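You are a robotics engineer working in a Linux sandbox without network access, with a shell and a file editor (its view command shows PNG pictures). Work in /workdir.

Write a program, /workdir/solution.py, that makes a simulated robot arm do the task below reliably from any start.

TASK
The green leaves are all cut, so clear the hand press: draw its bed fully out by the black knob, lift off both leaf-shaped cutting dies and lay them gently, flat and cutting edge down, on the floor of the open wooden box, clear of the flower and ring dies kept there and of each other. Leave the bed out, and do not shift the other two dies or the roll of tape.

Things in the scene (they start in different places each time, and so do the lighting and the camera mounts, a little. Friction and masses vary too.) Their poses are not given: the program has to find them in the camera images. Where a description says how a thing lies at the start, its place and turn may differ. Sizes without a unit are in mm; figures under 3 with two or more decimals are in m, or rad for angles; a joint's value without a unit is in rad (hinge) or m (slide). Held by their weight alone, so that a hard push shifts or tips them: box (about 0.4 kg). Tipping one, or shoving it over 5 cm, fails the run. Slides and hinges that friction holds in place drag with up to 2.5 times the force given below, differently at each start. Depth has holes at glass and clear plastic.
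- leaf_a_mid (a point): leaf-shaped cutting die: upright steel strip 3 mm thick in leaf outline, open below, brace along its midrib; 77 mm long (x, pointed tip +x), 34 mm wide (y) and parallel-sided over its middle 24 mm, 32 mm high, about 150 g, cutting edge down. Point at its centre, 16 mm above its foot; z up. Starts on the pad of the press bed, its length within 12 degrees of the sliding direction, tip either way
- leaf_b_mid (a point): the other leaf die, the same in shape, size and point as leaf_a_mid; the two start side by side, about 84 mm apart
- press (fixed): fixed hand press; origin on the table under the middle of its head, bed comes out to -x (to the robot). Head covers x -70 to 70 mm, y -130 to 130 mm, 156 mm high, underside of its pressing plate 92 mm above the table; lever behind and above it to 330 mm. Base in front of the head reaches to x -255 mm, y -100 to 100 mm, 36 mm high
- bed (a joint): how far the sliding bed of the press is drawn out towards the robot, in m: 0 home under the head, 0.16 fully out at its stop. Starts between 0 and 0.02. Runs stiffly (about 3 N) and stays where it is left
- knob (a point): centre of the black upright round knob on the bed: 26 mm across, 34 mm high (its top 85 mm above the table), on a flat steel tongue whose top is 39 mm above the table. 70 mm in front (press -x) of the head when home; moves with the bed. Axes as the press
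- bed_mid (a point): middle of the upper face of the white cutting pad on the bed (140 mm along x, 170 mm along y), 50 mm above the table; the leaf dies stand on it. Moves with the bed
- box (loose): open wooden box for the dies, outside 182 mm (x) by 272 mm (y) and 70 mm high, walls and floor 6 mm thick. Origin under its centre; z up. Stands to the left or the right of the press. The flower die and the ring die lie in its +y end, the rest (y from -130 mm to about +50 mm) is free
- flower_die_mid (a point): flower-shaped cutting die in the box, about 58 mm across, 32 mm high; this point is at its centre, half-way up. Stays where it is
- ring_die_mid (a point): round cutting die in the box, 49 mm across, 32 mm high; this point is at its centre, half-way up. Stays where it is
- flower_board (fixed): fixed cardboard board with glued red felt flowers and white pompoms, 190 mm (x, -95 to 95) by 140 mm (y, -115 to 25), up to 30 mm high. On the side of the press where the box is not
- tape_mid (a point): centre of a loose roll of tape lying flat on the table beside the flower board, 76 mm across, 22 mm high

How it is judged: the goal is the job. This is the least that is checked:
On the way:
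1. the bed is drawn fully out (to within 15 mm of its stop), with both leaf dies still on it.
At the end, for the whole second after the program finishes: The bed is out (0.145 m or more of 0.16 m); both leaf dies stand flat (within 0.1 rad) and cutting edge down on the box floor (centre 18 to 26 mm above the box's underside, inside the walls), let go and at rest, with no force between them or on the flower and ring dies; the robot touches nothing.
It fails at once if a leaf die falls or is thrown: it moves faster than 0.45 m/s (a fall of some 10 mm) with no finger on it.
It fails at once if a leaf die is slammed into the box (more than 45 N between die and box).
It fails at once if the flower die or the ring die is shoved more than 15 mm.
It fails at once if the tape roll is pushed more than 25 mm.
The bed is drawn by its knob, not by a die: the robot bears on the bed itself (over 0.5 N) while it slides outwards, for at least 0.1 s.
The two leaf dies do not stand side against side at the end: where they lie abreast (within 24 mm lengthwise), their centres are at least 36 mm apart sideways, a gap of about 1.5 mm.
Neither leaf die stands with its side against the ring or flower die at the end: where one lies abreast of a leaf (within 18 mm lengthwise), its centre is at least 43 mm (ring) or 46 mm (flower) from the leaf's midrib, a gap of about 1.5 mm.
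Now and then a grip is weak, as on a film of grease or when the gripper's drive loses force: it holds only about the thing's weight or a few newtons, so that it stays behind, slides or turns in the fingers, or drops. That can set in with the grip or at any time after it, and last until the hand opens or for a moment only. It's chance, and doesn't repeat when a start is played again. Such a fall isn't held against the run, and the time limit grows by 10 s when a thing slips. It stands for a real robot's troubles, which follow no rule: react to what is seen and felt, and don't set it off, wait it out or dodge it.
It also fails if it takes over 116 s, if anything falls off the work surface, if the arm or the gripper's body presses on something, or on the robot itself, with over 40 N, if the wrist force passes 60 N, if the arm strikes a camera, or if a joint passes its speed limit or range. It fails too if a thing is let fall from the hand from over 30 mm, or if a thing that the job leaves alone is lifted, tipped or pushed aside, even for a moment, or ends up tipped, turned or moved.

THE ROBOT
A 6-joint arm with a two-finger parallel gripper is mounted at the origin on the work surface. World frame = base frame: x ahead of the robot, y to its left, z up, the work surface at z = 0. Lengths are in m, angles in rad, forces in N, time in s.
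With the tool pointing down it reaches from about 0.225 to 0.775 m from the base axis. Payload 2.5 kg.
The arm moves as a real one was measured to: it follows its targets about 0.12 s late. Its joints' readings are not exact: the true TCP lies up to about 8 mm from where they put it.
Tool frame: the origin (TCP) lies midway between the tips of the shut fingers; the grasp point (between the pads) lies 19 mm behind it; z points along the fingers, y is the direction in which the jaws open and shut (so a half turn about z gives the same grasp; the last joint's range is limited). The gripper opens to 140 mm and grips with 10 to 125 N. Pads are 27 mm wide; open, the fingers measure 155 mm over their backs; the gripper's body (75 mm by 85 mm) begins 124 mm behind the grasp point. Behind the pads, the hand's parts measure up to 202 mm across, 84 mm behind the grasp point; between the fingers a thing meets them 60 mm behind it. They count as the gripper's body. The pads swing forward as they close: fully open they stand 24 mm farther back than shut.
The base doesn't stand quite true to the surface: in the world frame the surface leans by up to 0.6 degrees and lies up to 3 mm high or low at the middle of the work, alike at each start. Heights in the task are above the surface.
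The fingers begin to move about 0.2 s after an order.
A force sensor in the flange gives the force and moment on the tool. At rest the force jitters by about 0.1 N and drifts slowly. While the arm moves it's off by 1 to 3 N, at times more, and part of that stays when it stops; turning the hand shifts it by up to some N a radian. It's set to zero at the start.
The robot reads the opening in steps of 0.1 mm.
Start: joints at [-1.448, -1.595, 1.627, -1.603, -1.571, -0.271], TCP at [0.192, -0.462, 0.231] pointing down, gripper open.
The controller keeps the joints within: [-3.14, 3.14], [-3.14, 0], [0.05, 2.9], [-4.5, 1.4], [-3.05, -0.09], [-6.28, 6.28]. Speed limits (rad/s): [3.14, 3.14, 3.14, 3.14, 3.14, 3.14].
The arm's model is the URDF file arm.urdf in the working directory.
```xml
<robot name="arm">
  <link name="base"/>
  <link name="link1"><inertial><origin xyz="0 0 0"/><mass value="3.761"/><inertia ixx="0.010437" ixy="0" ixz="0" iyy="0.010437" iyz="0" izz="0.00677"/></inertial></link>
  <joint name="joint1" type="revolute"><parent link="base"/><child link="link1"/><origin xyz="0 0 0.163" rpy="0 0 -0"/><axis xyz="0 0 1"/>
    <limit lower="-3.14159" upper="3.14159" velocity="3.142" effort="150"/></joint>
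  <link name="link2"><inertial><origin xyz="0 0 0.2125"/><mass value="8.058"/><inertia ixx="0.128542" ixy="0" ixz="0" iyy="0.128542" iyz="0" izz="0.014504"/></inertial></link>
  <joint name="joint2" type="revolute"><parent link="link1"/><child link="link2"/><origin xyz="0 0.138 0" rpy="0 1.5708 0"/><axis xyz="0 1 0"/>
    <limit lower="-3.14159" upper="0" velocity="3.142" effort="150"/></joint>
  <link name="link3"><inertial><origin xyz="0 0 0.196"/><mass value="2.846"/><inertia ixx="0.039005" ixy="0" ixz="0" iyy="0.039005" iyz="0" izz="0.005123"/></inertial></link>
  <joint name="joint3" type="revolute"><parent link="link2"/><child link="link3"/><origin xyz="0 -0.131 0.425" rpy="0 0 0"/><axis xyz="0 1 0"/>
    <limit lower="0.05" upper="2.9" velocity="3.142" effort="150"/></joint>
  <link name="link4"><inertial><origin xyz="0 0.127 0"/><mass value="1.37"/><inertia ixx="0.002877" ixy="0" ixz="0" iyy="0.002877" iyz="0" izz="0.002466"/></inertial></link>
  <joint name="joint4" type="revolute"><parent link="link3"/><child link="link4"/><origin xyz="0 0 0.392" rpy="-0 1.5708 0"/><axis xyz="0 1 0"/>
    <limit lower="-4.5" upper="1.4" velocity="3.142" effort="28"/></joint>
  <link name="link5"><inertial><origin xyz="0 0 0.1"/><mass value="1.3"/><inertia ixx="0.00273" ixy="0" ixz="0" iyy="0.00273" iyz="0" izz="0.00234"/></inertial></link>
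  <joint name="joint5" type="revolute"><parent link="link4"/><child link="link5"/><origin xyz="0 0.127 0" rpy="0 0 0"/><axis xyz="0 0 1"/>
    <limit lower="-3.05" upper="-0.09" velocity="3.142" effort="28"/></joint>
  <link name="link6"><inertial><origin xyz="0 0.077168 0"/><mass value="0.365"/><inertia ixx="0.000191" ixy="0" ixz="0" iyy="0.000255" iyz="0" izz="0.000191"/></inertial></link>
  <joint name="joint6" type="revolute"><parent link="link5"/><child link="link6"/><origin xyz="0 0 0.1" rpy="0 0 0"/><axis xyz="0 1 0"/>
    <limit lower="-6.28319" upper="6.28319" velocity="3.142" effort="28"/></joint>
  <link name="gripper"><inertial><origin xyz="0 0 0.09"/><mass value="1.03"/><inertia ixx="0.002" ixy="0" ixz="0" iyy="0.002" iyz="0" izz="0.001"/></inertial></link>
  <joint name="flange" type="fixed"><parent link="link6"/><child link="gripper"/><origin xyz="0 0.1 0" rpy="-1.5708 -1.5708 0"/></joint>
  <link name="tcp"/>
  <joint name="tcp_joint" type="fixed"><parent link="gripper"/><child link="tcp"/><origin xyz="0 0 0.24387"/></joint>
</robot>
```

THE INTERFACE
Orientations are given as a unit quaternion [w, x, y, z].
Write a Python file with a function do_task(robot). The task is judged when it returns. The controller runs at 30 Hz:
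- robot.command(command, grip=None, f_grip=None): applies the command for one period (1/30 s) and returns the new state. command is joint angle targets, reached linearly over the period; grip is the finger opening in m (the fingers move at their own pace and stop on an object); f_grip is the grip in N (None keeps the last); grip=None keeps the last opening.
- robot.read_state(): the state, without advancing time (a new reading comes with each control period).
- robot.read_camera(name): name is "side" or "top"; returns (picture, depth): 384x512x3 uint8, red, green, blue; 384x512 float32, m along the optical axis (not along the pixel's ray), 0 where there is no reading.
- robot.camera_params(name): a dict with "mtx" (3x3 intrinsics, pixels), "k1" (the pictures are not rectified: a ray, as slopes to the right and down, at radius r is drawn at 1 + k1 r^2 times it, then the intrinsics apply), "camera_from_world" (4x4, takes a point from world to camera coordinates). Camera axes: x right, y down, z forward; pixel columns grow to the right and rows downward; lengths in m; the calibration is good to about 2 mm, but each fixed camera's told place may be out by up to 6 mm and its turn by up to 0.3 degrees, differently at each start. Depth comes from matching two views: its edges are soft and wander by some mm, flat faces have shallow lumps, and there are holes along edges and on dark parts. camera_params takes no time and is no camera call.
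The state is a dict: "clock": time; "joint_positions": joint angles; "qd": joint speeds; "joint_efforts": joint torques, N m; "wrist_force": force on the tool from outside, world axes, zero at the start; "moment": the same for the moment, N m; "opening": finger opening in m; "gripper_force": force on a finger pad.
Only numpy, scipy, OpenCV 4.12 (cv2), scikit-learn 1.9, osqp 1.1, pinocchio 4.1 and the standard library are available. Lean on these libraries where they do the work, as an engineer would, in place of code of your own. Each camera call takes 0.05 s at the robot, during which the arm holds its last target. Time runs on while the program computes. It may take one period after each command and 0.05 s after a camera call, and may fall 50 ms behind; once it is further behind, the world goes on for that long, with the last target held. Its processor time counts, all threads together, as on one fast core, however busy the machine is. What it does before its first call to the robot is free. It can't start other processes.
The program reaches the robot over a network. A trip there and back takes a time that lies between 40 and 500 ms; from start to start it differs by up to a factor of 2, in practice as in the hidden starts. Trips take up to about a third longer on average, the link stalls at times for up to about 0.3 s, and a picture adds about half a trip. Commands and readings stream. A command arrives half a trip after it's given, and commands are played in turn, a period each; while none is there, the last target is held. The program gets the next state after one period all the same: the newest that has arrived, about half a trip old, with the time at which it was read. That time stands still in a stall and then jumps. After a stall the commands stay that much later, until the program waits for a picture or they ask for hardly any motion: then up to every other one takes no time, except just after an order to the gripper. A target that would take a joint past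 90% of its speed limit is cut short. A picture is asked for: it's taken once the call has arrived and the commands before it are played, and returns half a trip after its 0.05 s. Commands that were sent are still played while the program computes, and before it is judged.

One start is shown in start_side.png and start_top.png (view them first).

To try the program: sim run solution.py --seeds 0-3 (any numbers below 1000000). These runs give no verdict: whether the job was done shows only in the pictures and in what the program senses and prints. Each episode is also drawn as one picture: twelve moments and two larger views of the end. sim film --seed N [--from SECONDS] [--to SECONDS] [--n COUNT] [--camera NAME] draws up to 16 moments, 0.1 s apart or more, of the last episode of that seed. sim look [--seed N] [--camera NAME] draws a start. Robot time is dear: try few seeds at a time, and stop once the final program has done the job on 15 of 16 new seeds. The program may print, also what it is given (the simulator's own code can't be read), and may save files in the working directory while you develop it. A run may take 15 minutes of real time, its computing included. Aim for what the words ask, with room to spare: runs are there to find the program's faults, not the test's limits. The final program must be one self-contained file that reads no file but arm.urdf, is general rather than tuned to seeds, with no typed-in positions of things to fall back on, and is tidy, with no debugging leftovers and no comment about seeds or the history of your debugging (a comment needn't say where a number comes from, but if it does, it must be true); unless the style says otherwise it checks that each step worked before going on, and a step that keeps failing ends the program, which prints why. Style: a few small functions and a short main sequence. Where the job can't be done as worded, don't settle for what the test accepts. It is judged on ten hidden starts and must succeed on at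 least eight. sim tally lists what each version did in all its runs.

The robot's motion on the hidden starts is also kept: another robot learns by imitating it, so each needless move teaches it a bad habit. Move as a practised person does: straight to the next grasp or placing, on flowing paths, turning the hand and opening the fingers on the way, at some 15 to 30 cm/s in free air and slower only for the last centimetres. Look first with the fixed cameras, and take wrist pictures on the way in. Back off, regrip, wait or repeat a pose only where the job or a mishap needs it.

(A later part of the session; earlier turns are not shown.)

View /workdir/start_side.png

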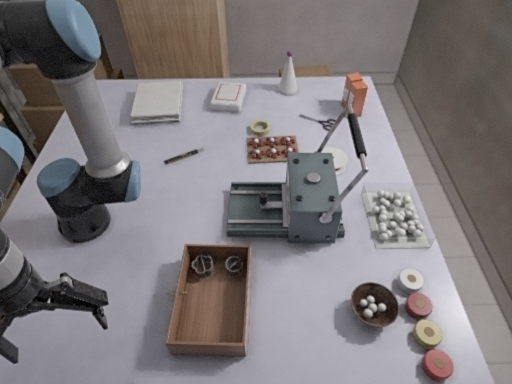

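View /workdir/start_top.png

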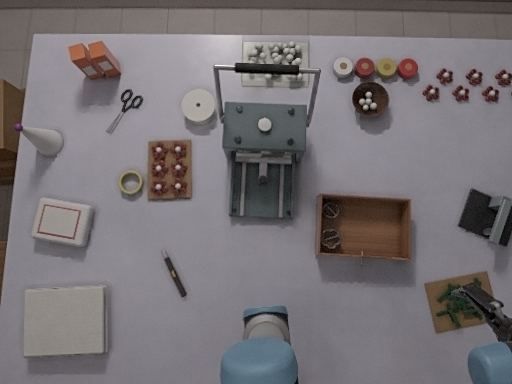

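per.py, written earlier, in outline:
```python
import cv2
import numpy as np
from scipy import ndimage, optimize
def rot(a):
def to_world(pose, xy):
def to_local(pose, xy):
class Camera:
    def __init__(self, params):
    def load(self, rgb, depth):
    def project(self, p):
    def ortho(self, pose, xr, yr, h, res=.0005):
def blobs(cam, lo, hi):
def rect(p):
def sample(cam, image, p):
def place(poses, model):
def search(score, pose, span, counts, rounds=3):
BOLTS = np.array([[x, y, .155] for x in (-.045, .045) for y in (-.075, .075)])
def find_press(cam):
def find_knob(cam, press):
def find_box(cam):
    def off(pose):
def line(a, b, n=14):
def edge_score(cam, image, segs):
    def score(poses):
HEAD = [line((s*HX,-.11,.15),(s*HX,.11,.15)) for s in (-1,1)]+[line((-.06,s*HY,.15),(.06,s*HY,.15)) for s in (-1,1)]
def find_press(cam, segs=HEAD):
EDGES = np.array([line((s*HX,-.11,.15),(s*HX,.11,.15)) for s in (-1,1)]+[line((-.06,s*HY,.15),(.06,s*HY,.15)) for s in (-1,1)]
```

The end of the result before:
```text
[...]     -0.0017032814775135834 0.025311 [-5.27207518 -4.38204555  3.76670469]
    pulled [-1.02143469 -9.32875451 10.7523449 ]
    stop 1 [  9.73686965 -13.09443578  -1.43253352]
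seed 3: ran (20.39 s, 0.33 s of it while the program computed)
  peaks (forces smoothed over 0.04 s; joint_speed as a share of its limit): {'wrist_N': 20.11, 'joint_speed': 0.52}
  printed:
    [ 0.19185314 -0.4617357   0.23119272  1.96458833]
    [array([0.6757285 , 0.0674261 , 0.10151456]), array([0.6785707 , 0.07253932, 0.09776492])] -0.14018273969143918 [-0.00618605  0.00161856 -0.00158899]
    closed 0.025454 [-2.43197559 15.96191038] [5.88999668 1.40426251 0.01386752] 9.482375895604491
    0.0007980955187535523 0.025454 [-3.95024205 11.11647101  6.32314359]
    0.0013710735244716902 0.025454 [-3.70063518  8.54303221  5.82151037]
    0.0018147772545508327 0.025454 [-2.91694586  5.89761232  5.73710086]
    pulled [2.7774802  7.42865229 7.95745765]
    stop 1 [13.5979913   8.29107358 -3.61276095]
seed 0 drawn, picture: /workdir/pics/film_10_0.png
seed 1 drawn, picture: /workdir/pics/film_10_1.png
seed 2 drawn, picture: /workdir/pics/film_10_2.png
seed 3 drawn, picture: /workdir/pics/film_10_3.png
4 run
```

```bash
cd /workdir; ls d; cat > t3.py <<'E'
from per import *
import pickle,glob,time
import matplotlib
E
python3 t3.py; cat > t3.py <<'E'
from per import *
import pickle,glob,time
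np.set_printoptions(precision=2,suppress=True,linewidth=170)
rows=[]
for f in sorted(glob.glob('d/e*.pkl')):
    d=pickle.load(open(f,'rb'));r=[]
    for n,ps in zip(('top','side'),d['ps']):
      c=Camera(d[n+'_p']);c.load(*d['pics'][0][1][n])
      for tag,pic,tg,q,op in d['pics'][1:]:
        if tag in('open',):continue
        c.load(*pic[n]);uv=c.project(np.r_[to_world(ps,(-.2,0)),.11]).astype(int)
        r.append(cv2.resize(pic[n][0][uv[1]-60:uv[1]+60,uv[0]-60:uv[0]+60,::-1],None,fx=4,fy=4,interpolation=cv2.INTER_CUBIC))
    rows+= [np.hstack(r[:4]),np.hstack(r[4:])]
cv2.imwrite('pics/z.png',np.vstack(rows[:4]));cv2.imwrite('pics/z2.png',np.vstack(rows[4:]))
d=pickle.load(open(sorted(glob.glob('d/e*.pkl'))[2],'rb'));L=d['log'];p=d['press']
for l in L[90::4]:
    print(np.r_[l[0],to_local(p,l[1:3])*1e3,l[3]*1e3,to_local(p,l[5:7])*1e3,l[7]*1e3,l[9:11]@rot(p[2]),l[11],l[12:14]@rot(p[2]),l[14],l[15]*1e3,l[16]])
E
python3 t3.py
```

View /workdir/pics/z.png

View /workdir/pics/film_10_1.png

```text
e640.pkl
e664.pkl
e665.pkl
e677.pkl
g0_942.pkl
g1_938.pkl
g2_937.pkl
g3_939.pkl
g4_1593.pkl
g5_1596.pkl
[   3.9  -153.83   -0.     57.64 -153.98   -0.     77.29   -5.13    2.6     0.38    0.      0.04   -0.01   70.07    0.  ]
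[   4.03 -153.83   -0.     56.97 -153.9     0.01   65.82   -5.83    2.5    -0.38   -0.      0.05   -0.01   70.07    0.  ]
[   4.16 -153.83   -0.     56.97 -153.92    0.02   58.87   -4.48    2.31    0.19    0.01    0.05   -0.02   70.07    0.  ]
[   4.3  -153.83   -0.     56.97 -153.89    0.01   57.12   -4.89    2.56    0.34    0.01    0.05   -0.01   70.07    0.  ]
[   4.42 -153.83   -0.     56.97 -153.84    0.     56.98   -4.73    2.14    0.32   -0.      0.05   -0.02   70.07    0.  ]
[   5.16 -153.83   -0.     56.97 -153.83   -0.     56.98   -4.69    2.28   -0.05    0.      0.04   -0.01   70.07    0.  ]
[   5.29 -153.83   -0.     56.97 -153.83   -0.     56.97   -5.14    2.54    0.25    0.01    0.04   -0.02   70.07    0.  ]
[   5.42 -153.83   -0.     56.97 -153.83   -0.     56.97   -4.53    2.44   -0.05    0.      0.04   -0.01   62.06    0.  ]
[   5.53 -153.83   -0.     56.97 -153.83   -0.     56.97   -4.63    2.32    0.54   -0.      0.04   -0.01   33.03    0.  ]
[   5.69 -153.83   -0.     56.97 -153.78    1.77   57.13   -7.31   14.79    6.89    4.42    0.75    0.03   25.45   10.17]
[   5.82 -153.83   -0.     56.97 -153.79    1.78   57.12   -7.14   14.95    6.65    4.39    0.75    0.03   25.45   10.17]
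[   5.95 -153.83   -0.     56.97 -153.79    1.78   57.12   -7.32   15.08    6.54    4.39    0.75    0.04   25.45   10.17]
[   6.09 -153.83   -0.     56.97 -153.79    1.78   57.12   -7.26   15.05    6.61    4.4     0.74    0.04   25.45   10.17]
[   6.22 -153.83   -0.     56.97 -153.78    1.78   57.12   -7.25   14.96    6.72    4.4     0.74    0.03   25.45   10.17]
[   6.36 -153.83   -0.     56.97 -153.79    1.78   57.12   -7.     15.04    6.74    4.4     0.74    0.04   25.45   10.17]
[   6.5  -153.83   -0.     56.97 -153.79    1.78   57.12   -7.33   14.92    6.9     4.4     0.74    0.04   25.45   10.17]
[   6.62 -153.83    0.08   56.97 -153.79    1.78   57.12   -7.1    15.43    7.04    4.4     0.75    0.03   25.45   10.17]
[   6.76 -153.83    0.48   56.98 -153.79    1.78   57.12   -7.32   15.18    6.98    4.4     0.74    0.03   25.45   10.17]
[   6.88 -153.83    0.74   56.98 -153.79    1.81   57.12   -7.25   14.73    6.7     4.24    0.73    0.03   25.45   10.15]
[   7.03 -153.83    0.74   56.98 -153.79    1.91   57.13   -7.12   12.36    6.19    3.49    0.67    0.03   25.31   10.11]
[   7.15 -153.83    0.74   56.98 -153.79    1.96   57.13   -6.71   10.85    5.92    3.12    0.65    0.04   25.31   10.11]
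[   7.29 -153.83    0.74   56.98 -153.79    1.97   57.13   -6.73   10.61    5.89    3.07    0.66    0.04   25.31   10.12]
[   7.42 -153.83    0.74   56.98 -153.79    1.97   57.13   -7.13   10.66    5.52    3.07    0.66    0.04   25.31   10.12]
[   7.56 -153.83    0.74   56.98 -153.79    1.96   57.13   -6.71   10.59    5.75    3.07    0.66    0.03   25.31   10.12]
[   7.69 -153.83    0.77   56.98 -153.79    1.97   57.13   -6.96   10.71    5.47    3.07    0.65    0.04   25.31   10.12]
[   7.83 -153.83    1.02   56.98 -153.79    1.96   57.13   -6.58   11.01    5.93    3.07    0.66    0.04   25.31   10.12]
[   7.96 -153.83    1.27   56.98 -153.79    1.98   57.12   -6.91   10.23    5.27    2.98    0.65    0.04   25.31   10.11]
[   8.09 -153.83    1.29   56.98 -153.79    2.04   57.14   -6.71    8.97    5.7     2.54    0.62    0.04   25.31   10.1 ]
[   8.23 -153.83    1.29   56.98 -153.78    2.09   57.14   -6.25    8.16    4.81    2.14    0.59    0.04   25.31   10.11]
[   8.37 -153.83    1.29   56.98 -153.79    2.1    57.13   -6.8     7.76    5.36    2.09    0.6     0.04   25.31   10.12]
[   8.47 -153.83    1.29   56.98 -153.79    2.1    57.13   -6.37    7.62    5.02    2.09    0.59    0.05   25.31   10.12]
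[   8.62 -153.83    1.29   56.98 -153.79    2.1    57.13   -6.2     7.24    5.16    2.09    0.6     0.04   25.31   10.12]
[   8.76 -153.83    1.29   56.98 -153.79    2.1    57.13   -6.5     7.86    5.43    2.1     0.6     0.04   25.31   10.12]
[   8.88 -153.83    1.43   56.99 -153.78    2.1    57.13   -6.65    7.84    5.2     2.09    0.6     0.04   25.31   10.12]
[   9.03 -153.83    1.64   56.99 -153.78    2.1    57.13   -6.36    7.7     5.05    2.07    0.6     0.03   25.31   10.11]
[   9.16 -153.83    1.68   56.99 -153.79    2.14   57.14   -6.36    6.79    5.04    1.81    0.58    0.04   25.31   10.11]
[   9.3  -153.83    1.68   56.99 -153.78    2.18   57.14   -6.22    5.91    4.82    1.46    0.54    0.04   25.31   10.12]
[   9.43 -153.83    1.68   56.99 -153.79    2.2    57.14   -6.56    5.92    4.46    1.4     0.56    0.04   25.31   10.13]
[   9.56 -153.83    1.68   56.99 -153.79    2.2    57.14   -6.07    5.51    4.83    1.38    0.55    0.04   25.31   10.13]
[   9.69 -153.83    1.68   56.99 -153.79    2.2    57.13   -6.15    5.79    4.52    1.39    0.54    0.04   25.31   10.13]
[   9.82 -153.83    1.68   56.99 -153.78    2.2    57.14   -6.32    5.79    4.54    1.39    0.55    0.04   25.31   10.13]
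[   9.96 -153.83    1.68   56.99 -153.79    2.2    57.13   -6.43    5.61    4.99    1.39    0.54    0.04   25.31   10.14]
[  10.07 -153.83    1.68   56.99 -153.78    2.2    57.22   -7.18    5.65    6.59    1.49    0.85    0.05   24.45   24.65]
[  10.22 -154.47    1.68   56.99 -153.78    2.2    57.22   -7.2     5.77    6.4     1.48    0.84    0.06   24.45   24.65]
[  10.34 -161.33    1.68   57.03 -153.78    2.2    57.22   -6.91    5.94    6.34    1.47    0.83    0.05   24.45   24.65]
[  10.49 -175.83    1.68   57.12 -154.08    2.14   57.28    2.1     5.32   -1.33    1.28   -2.06    0.05   24.45   24.04]
[  10.62 -191.83    1.68   57.22 -159.37    2.18   57.24    3.92    5.92   -1.85    1.45   -2.21    0.05   24.45   24.05]
[  10.77 -207.83    1.68   57.32 -174.01    2.28   57.35    2.15    7.12   -1.9     1.7    -2.12    0.05   24.45   24.05]
[  10.88 -223.83    1.68   57.41 -187.72    2.36   57.45    2.73    7.04   -1.96    1.94   -2.09    0.04   24.45   24.04]
[  11.03 -239.83    1.68   57.51 -204.67    2.47   57.57    2.1     8.57   -1.3     2.26   -2.08    0.03   24.45   24.06]
[  11.13 -255.83    1.68   57.61 -217.65    2.55   57.67    2.27    9.41   -1.08    2.51   -2.08    0.05   24.45   24.09]
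[  11.29 -271.05    1.68   57.7  -236.64    2.68   57.78    2.68   10.51   -0.6     2.93   -2.09    0.05   24.45   24.13]
[  11.43 -281.13    1.68   57.76 -252.63    2.78   57.89    2.69   11.39   -0.88    3.27   -2.07    0.05   24.45   24.18]
[  11.54 -285.96    1.68   57.79 -266.02    2.87   57.97    0.95   12.6     0.91    3.54   -1.92    0.04   24.45   24.26]
[  11.69 -289.96    1.68   57.82 -278.51    2.95   58.05    0.8    13.01    1.37    3.77   -1.75    0.05   24.45   24.36]
[  11.82 -293.96    1.68   57.84 -284.3     3.     58.08    1.53   13.27    2.58    3.93   -1.82    0.05   24.45   24.4 ]
[  11.96 -297.7     1.68   57.87 -288.51    3.02   58.1     2.09   13.61    3.55    4.04   -1.84    0.05   24.45   24.45]
[  12.08 -299.72    1.68   57.88 -292.24    3.03   58.15    2.06   13.74    3.16    4.13   -1.86    0.04   24.45   24.49]
[  12.22 -300.      1.68   57.88 -296.16    3.05   58.2     1.34   14.77    5.22    4.21   -1.8     0.04   24.45   24.57]
[  12.36 -300.      1.68   57.88 -298.43    3.06   58.22    1.53   14.62    4.78    4.26   -1.75    0.05   24.45   24.58]
[  12.49 -300.      1.68   57.88 -298.86    3.05   58.25    4.66   14.18    2.18    4.14   -2.84    0.05   24.45   24.32]
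[  12.62 -300.      1.68   57.88 -298.87    3.05   58.25    5.22   14.07    1.95    4.14   -2.98    0.04   24.45   24.3 ]
[  12.75 -300.      1.68   57.88 -298.87    3.05   58.25    4.87   14.12    1.58    4.13   -2.99    0.05   24.45   24.3 ]
[  12.89 -300.05    1.68   57.88 -298.87    3.05   58.25    5.15   14.03    1.56    4.14   -3.      0.04   24.45   24.3 ]
[  13.02 -300.85    1.68   57.88 -298.87    3.05   58.25    5.12   13.99    1.67    4.14   -3.      0.04   24.45   24.3 ]
[  13.16 -301.85    1.68   57.89 -298.9     3.05   58.26    6.15   13.94    0.31    4.11   -3.46    0.05   24.45   24.2 ]
[  13.29 -302.      1.68   57.89 -299.09    3.07   58.31   16.02   13.47   -9.38    3.8    -6.6     0.04   24.45   23.4 ]
[  13.43 -302.      1.68   57.89 -299.31    3.06   58.39   25.36   12.63  -18.34    3.48   -9.54   -0.04   24.45   22.61]
[  13.55 -302.      1.68   57.89 -299.37    3.06   58.4    27.6    12.69  -20.03    3.43  -10.28   -0.08   24.45   22.43]
[  14.27 -302.      1.68   57.89 -299.37    3.06   58.4    27.86   12.64  -20.2     3.43  -10.36   -0.08   24.45   22.42]
[  14.39 -302.      1.68   57.89 -299.37    3.06   58.4    28.03   12.76  -20.24    3.43  -10.37   -0.08   24.45   22.42]
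[  14.53 -302.      1.68   57.89 -299.41    3.05   58.4    15.31   13.15   -6.26    3.58   -6.04   -0.12   25.45   10.86]
[  14.65 -302.      1.68   57.89 -302.01    1.73   57.85   -3.89    2.29    0.27    0.01    0.05   -0.02   53.05    0.  ]
[  15.34 -302.      1.68   57.95 -302.      1.68   57.89   -3.49    2.75   -0.24    0.      0.03   -0.02   60.06    0.  ]
[  15.49 -301.86    1.68   62.71 -302.      1.68   57.89   -3.67    2.65   -0.05    0.01    0.03   -0.03   60.06    0.  ]
[  15.62 -301.32    1.68   81.55 -302.05    1.7    58.09   -3.99    2.55   -0.35    0.01    0.03   -0.03   60.06    0.  ]
[  15.77 -300.59    1.68  107.17 -302.03    1.76   62.51   -4.11    3.13   -2.35    0.      0.03   -0.02   60.06    0.  ]
[  15.89 -300.1     1.68  124.22 -301.65    1.75   76.36   -4.78    2.36   -2.43   -0.      0.03   -0.01   60.06    0.  ]
[  16.02 -300.      1.68  127.85 -300.59    1.6   100.04   -4.91    2.56   -0.03    0.      0.03   -0.01   60.06    0.  ]
[  16.16 -300.      1.68  127.88 -299.86    1.54  119.44   -4.53    3.19    0.63   -0.      0.03   -0.02   60.06    0.  ]
[  16.29 -300.      1.68  127.88 -299.8     1.6   126.72   -4.23    2.74    0.15    0.      0.03   -0.02   60.06    0.  ]
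[  17.01 -299.68    1.78  127.83 -300.      1.68  127.88   -4.64    2.21   -0.46    0.      0.04   -0.01   60.06    0.  ]
[  17.14 -292.27    4.    126.75 -300.      1.68  127.88   -4.53    2.04   -0.57    0.      0.03   -0.01   60.06    0.  ]
[  17.26 -271.49   10.23  123.71 -299.45    1.84  127.78   -5.32    1.81   -0.42   -0.01    0.08   -0.02   60.06    0.  ]
[  17.41 -246.25   17.81  120.02 -291.79    4.06  126.83   -6.49    1.59   -0.32   -0.04    0.2    -0.01   60.06    0.  ]
[  17.54 -220.95   25.39  116.32 -272.8     9.63  124.22   -5.19    3.09    0.37   -0.01    0.1    -0.     60.06    0.  ]
[  17.67 -195.66   32.98  112.62 -250.05   16.42  120.88   -5.05    2.1     0.07   -0.01    0.05   -0.02   60.06    0.  ]
[  17.82 -172.54   39.92  109.24 -221.73   24.96  116.69   -4.66    2.27   -1.15    0.01    0.04   -0.01   60.06    0.  ]
[  17.94 -161.2    43.32  107.58 -198.07   32.07  113.22   -3.85    2.33   -0.23    0.      0.02   -0.     60.06    0.  ]
[  18.07 -160.     43.68  107.41 -175.68   38.84  109.79   -3.61    3.29    1.01    0.04   -0.07   -0.01   60.06    0.  ]
[  18.21 -160.     43.68  107.41 -163.55   42.6   107.81   -4.24    2.36   -0.28    0.03   -0.07   -0.     60.06    0.  ]
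[  18.34 -160.     43.68  107.41 -160.46   43.56  107.38   -4.37    2.29    0.28    0.01    0.03   -0.     60.06    0.  ]
Traceback (most recent call last):
  File "/workdir/t3.py", line 3, in <module>
    import matplotlib
ModuleNotFoundError: No module named 'matplotlib'
```

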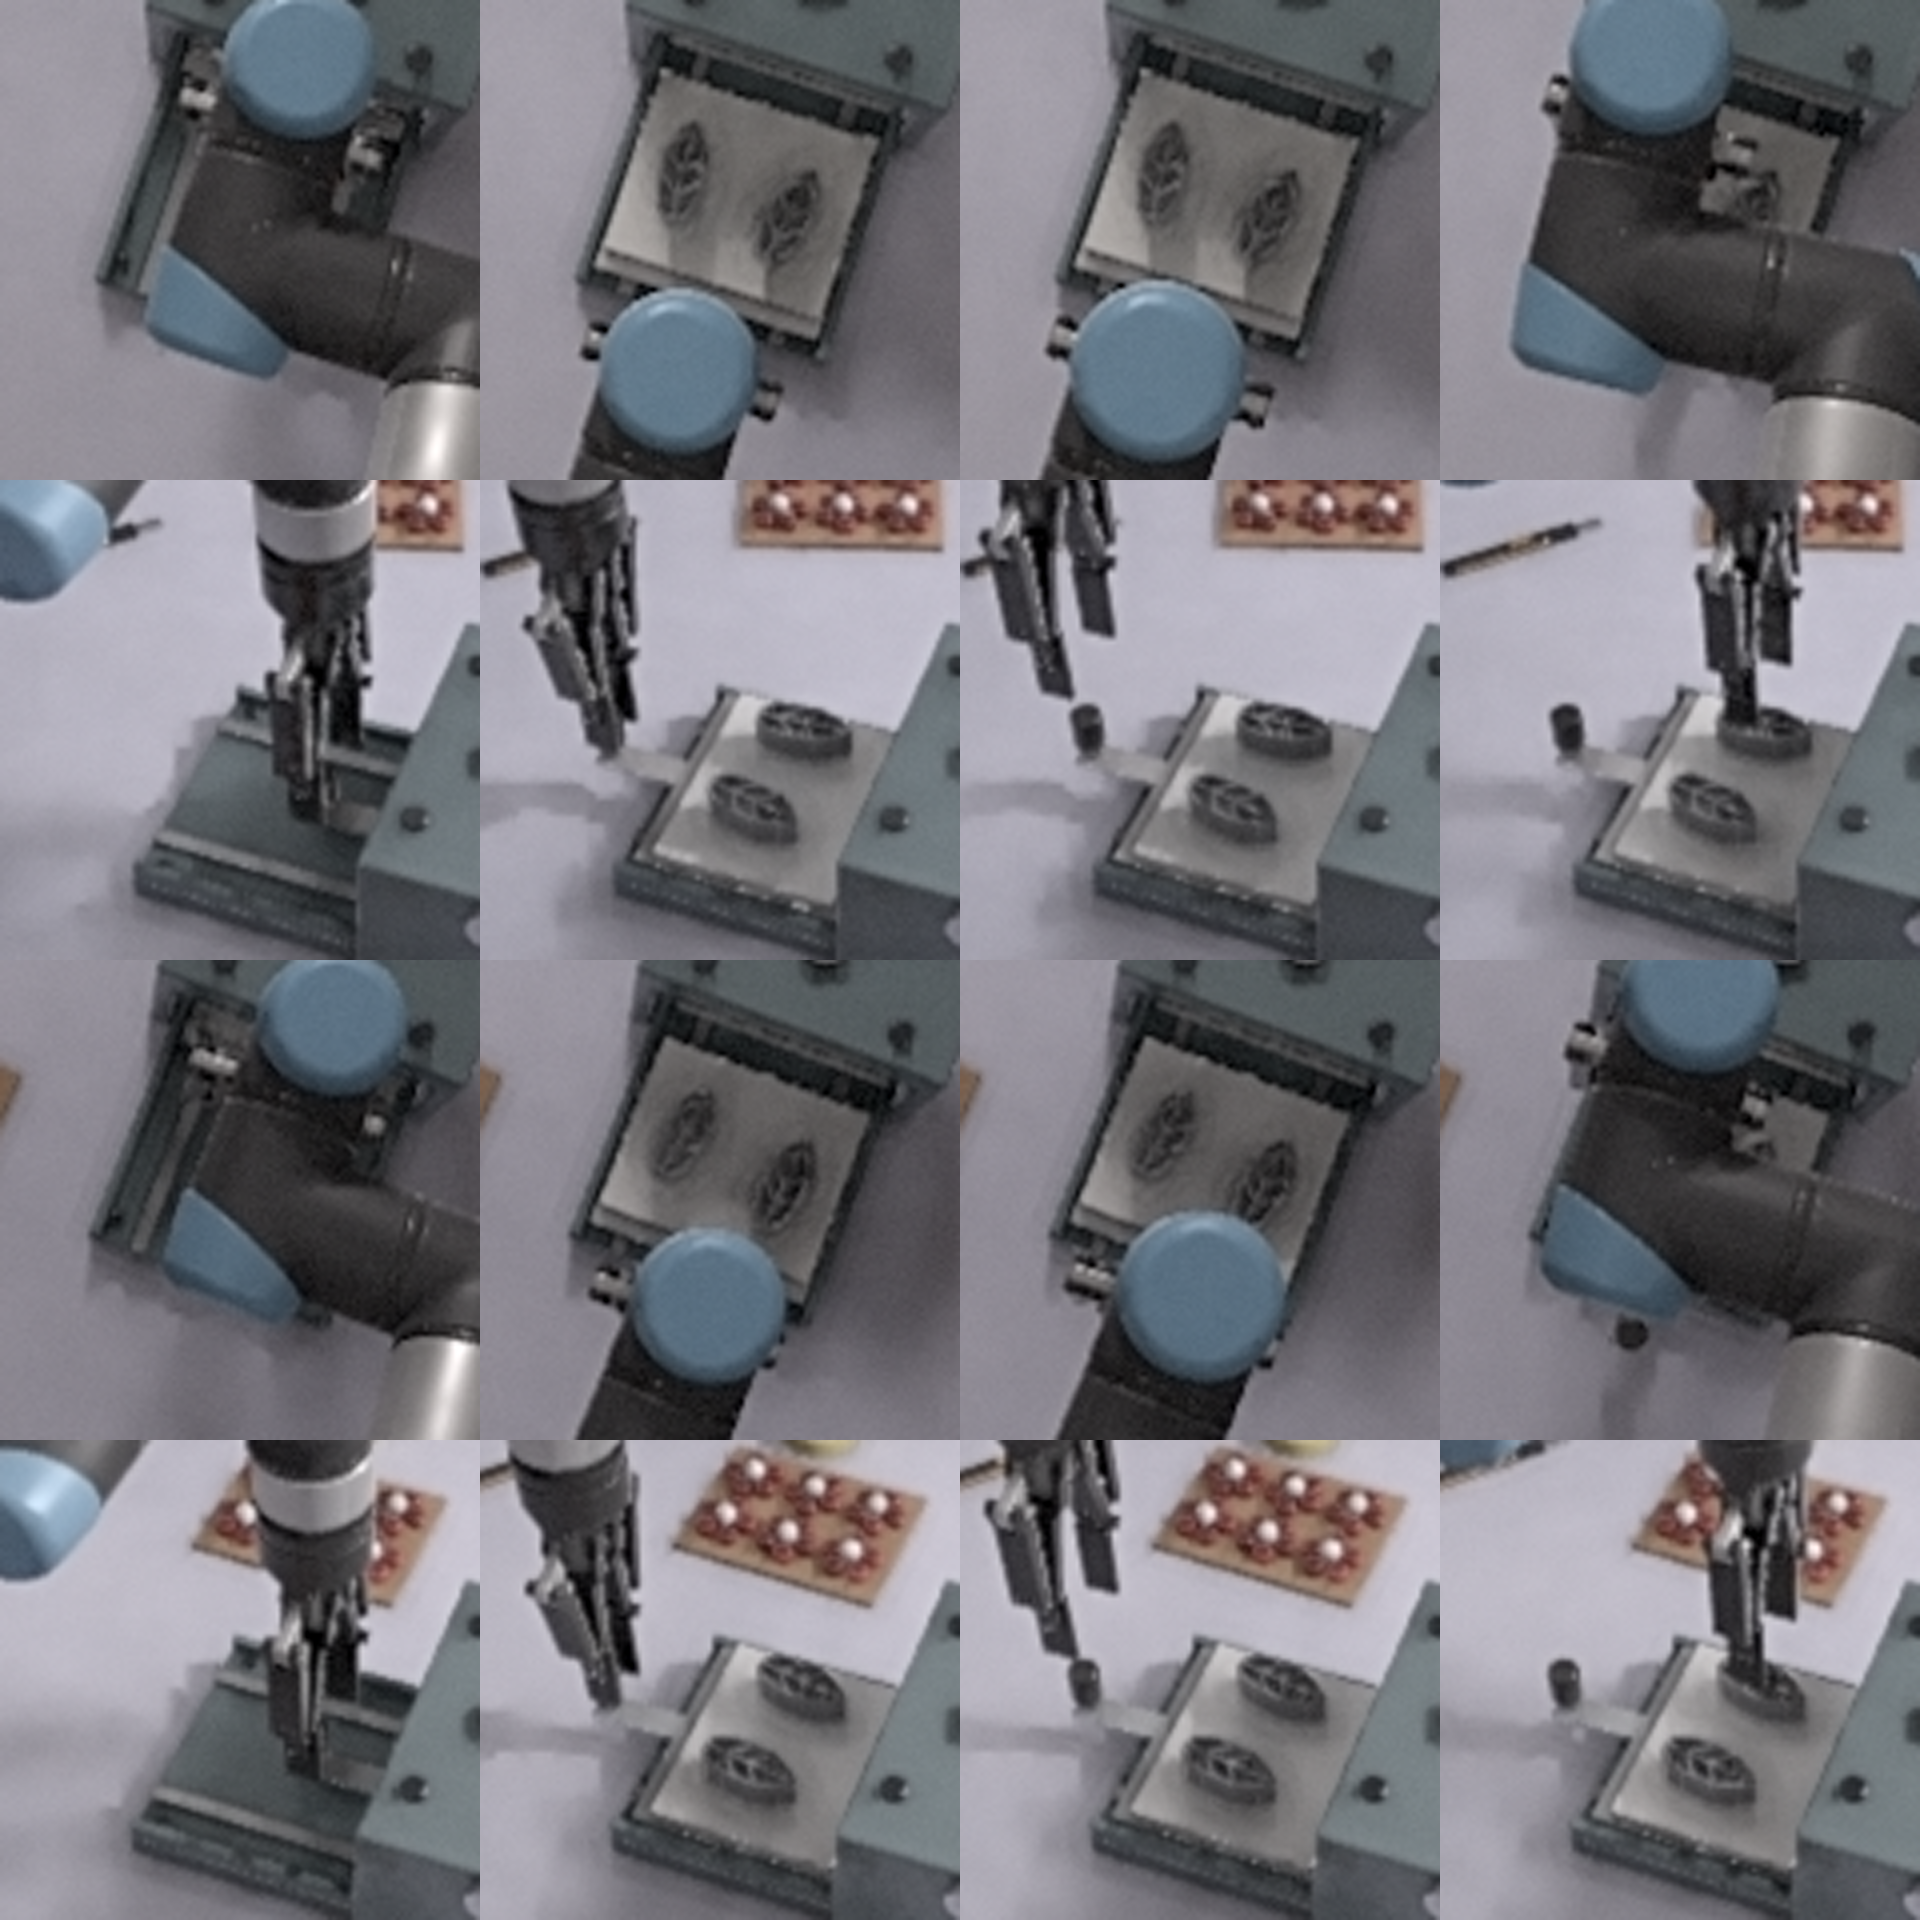

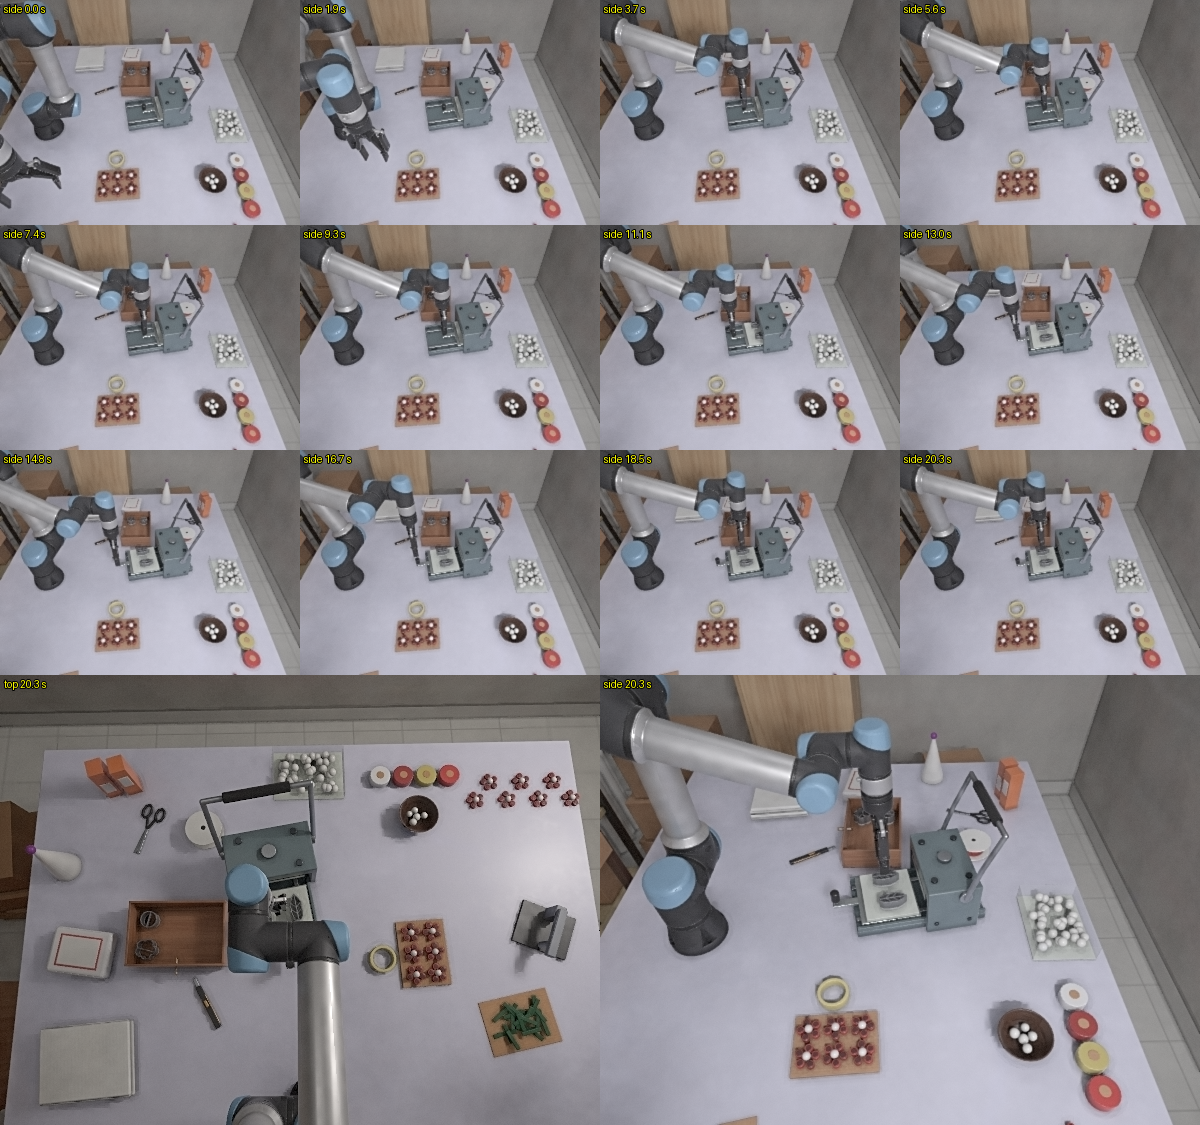

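```bash
cd /workdir; cat > t4.py <<'E'
from per import *
import pickle,glob,time
np.set_printoptions(precision=1,suppress=True,linewidth=170)
rows=[]
for f in sorted(glob.glob('d/e*.pkl')):
    d=pickle.load(open(f,'rb'));r=[];L=d['log'];press=d['press']
    for n,ps in zip(('top','side'),d['ps']):
      c=Camera(d[n+'_p']);c.load(*d['pics'][0][1][n])
      tag,pic,tg,q,op=d['pics'][2];c.load(*pic[n])
      im=c.ortho(ps,(-.33,-.07),(-.11,.11),.082);r.append(im)
      p=c.points.reshape(-1,3);p=p[np.isfinite(p[:,0])&(p[:,2]<.1)];q=to_local(ps,p[:,:2]);im=im*0
      for (x,y),h in sorted(zip(q,p[:,2]),key=lambda t:t[1]):
        if -.33<x<-.07 and abs(y)<.11: cv2.circle(im,(int((.11-y)/.0005),int((-.07-x)/.0005)),3,cv2.applyColorMap(np.uint8([[np.clip((h-.03)/.07*255,0,255)]]),cv2.COLORMAP_TURBO)[0,0].tolist(),-1)
      r.append(im)
      for s in(-1,1):
        m=(abs(q[:,0]+.16)<.06)&(abs(q[:,1]-s*.042)<.036)&(p[:,2]>.07);w,v=np.linalg.eigh(np.cov(q[m].T))
        print(n,s,m.sum(),q[m].mean(0)*1e3,np.degrees(np.arctan(v[1,1]/v[0,1])).round(1),np.sqrt(w)*1e3)
      for tag,pic,tg,_,op in d['pics'][1:]:
        c.load(*pic[n]);p=c.points.reshape(-1,3);p=p[np.isfinite(p[:,0])];loc=np.r_[tg[:2],press[2]];q=to_local(loc,p[:,:2]);h=p[:,2]-tg[2]
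        if n=='top':
            m=(np.hypot(*q.T)<.06)&(h>.38);e=q[m].mean(0);z=np.percentile(h[m],70)
        else:
            m=(abs(q[:,0])<.04)&(q[:,1]<0)&(q[:,1]>-.09)&(h>.04)&(h<.09);e=q[m].mean(0);z=0
        print('   ',n,tag,e*1e3,round(z*1e3,1),'rel mean frame',(e-(to_local(loc,ps[:2])-to_local(loc,press[:2])))*1e3)
    print('touch y',d['y'])
    rows.append(np.hstack(r))
cv2.imwrite('pics/z.png',np.vstack(rows[1:]))
E
python3 t4.py
```

View /workdir/pics/z.png

```text
top -1 47 [-158.1  -37. ] -15.1 [ 7.5 24.9]
top 1 42 [-149.5   49.2] 13.2 [ 8.  18.3]
    top knob [-14.    2.6] 407.4 rel mean frame [-17.5   2. ]
    top out [-10.1   3.4] 406.1 rel mean frame [-13.5   2.7]
    top open [-10.5   4. ] 406.1 rel mean frame [-14.    3.4]
    top up [-11.7   3.6] 406.1 rel mean frame [-15.2   2.9]
    top over [-12.5   1.2] 407.7 rel mean frame [-16.    0.6]
side -1 227 [-163.   -38.7] -17.5 [10.3 20.4]
side 1 197 [-155.    43.3] 3.9 [10.2 20.1]
    side knob [  4.1 -44. ] 0.0 rel mean frame [  7.5 -43.3]
    side out [  5.4 -25.1] 0.0 rel mean frame [  8.9 -24.4]
    side open [  4.3 -41.6] 0.0 rel mean frame [  7.8 -40.9]
    side up [  1.8 -41. ] 0.0 rel mean frame [  5.2 -40.4]
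    side over [  0.  -45.2] 0.0 rel mean frame [  3.5 -44.6]
touch y -0.0013014387571835474
top -1 66 [-165.4  -39.4] -19.1 [ 8.2 25.3]
top 1 41 [-155.1   47.4] -12.8 [ 8.4 20.5]
    top knob [-13.2   4.7] 407.2 rel mean frame [-13.4   5.2]
    top out [-9.1  5.7] 406.8 rel mean frame [-9.3  6.3]
    top open [-9.2  6.2] 405.7 rel mean frame [-9.4  6.7]
    top up [-10.3   6.4] 405.9 rel mean frame [-10.5   6.9]
    top over [-14.    3.5] 407.1 rel mean frame [-14.2   4.1]
side -1 194 [-164.5  -40.9] -10.8 [10.4 21.2]
side 1 184 [-155.    42.2] -10.6 [10.  20.3]
    side knob [  9.5 -40.2] 0.0 rel mean frame [  9.7 -40.8]
    side out [ 15.  -21.5] 0.0 rel mean frame [ 15.3 -22. ]
    side open [ 11.2 -35.6] 0.0 rel mean frame [ 11.4 -36.1]
    side up [  7.4 -35.6] 0.0 rel mean frame [  7.6 -36.1]
    side over [  8.9 -39.4] 0.0 rel mean frame [  9.1 -39.9]
touch y -0.0017032814775135834
top -1 50 [-142.9  -42.2] -9.7 [ 7.9 23.1]
top 1 87 [-151.4   40.9] 5.2 [ 9.4 20.1]
    top knob [-15.4  13. ] 406.9 rel mean frame [-14.3   3.2]
    top out [-11.3  14.3] 406.3 rel mean frame [-10.1   4.4]
    top open [-11.9  14.2] 405.6 rel mean frame [-10.7   4.3]
    top up [-12.4  14.9] 406.0 rel mean frame [-11.2   5.1]
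    top over [-16.   12.2] 406.4 rel mean frame [-14.8   2.4]
side -1 190 [-148.1  -43.4] 3.3 [10.8 17.8]
side 1 160 [-155.1   40.5] -3.6 [10.5 17.8]
    side knob [ -2.2 -50.1] 0.0 rel mean frame [ -3.4 -40.3]
    side out [  4.5 -33.4] 0.0 rel mean frame [  3.4 -23.5]
    side open [  2.  -48.5] 0.0 rel mean frame [  0.8 -38.7]
    side up [  1.2 -47.3] 0.0 rel mean frame [  0.1 -37.4]
    side over [  0.6 -43.1] 0.0 rel mean frame [ -0.6 -33.3]
touch y 0.0016801190437556101
top -1 56 [-154.8  -48.1] 1.2 [ 8.9 21.5]
top 1 40 [-164.1   41. ] 1.0 [ 8.5 22.6]
    top knob [-16.    0.8] 407.7 rel mean frame [-14.3   3.2]
    top out [-10.6   1.3] 406.8 rel mean frame [-9.   3.7]
    top open [-10.8   2. ] 405.9 rel mean frame [-9.2  4.4]
    top up [-11.9   2.9] 406.6 rel mean frame [-10.3   5.3]
    top over [-16.5  -0.8] 407.3 rel mean frame [-14.9   1.6]
side -1 208 [-160.   -46.3] -0.3 [11.3 18.3]
side 1 182 [-176.5   39.4] -3.7 [10.1 19.3]
    side knob [  1.4 -42. ] 0.0 rel mean frame [ -0.2 -44.4]
    side out [  5.  -26.2] 0.0 rel mean frame [  3.3 -28.6]
    side open [  3.4 -43.8] 0.0 rel mean frame [  1.7 -46.2]
    side up [  2.  -41.9] 0.0 rel mean frame [  0.3 -44.3]
    side over [  2.9 -41.4] 0.0 rel mean frame [  1.2 -43.8]
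touch y 0.0018147772545508327
```

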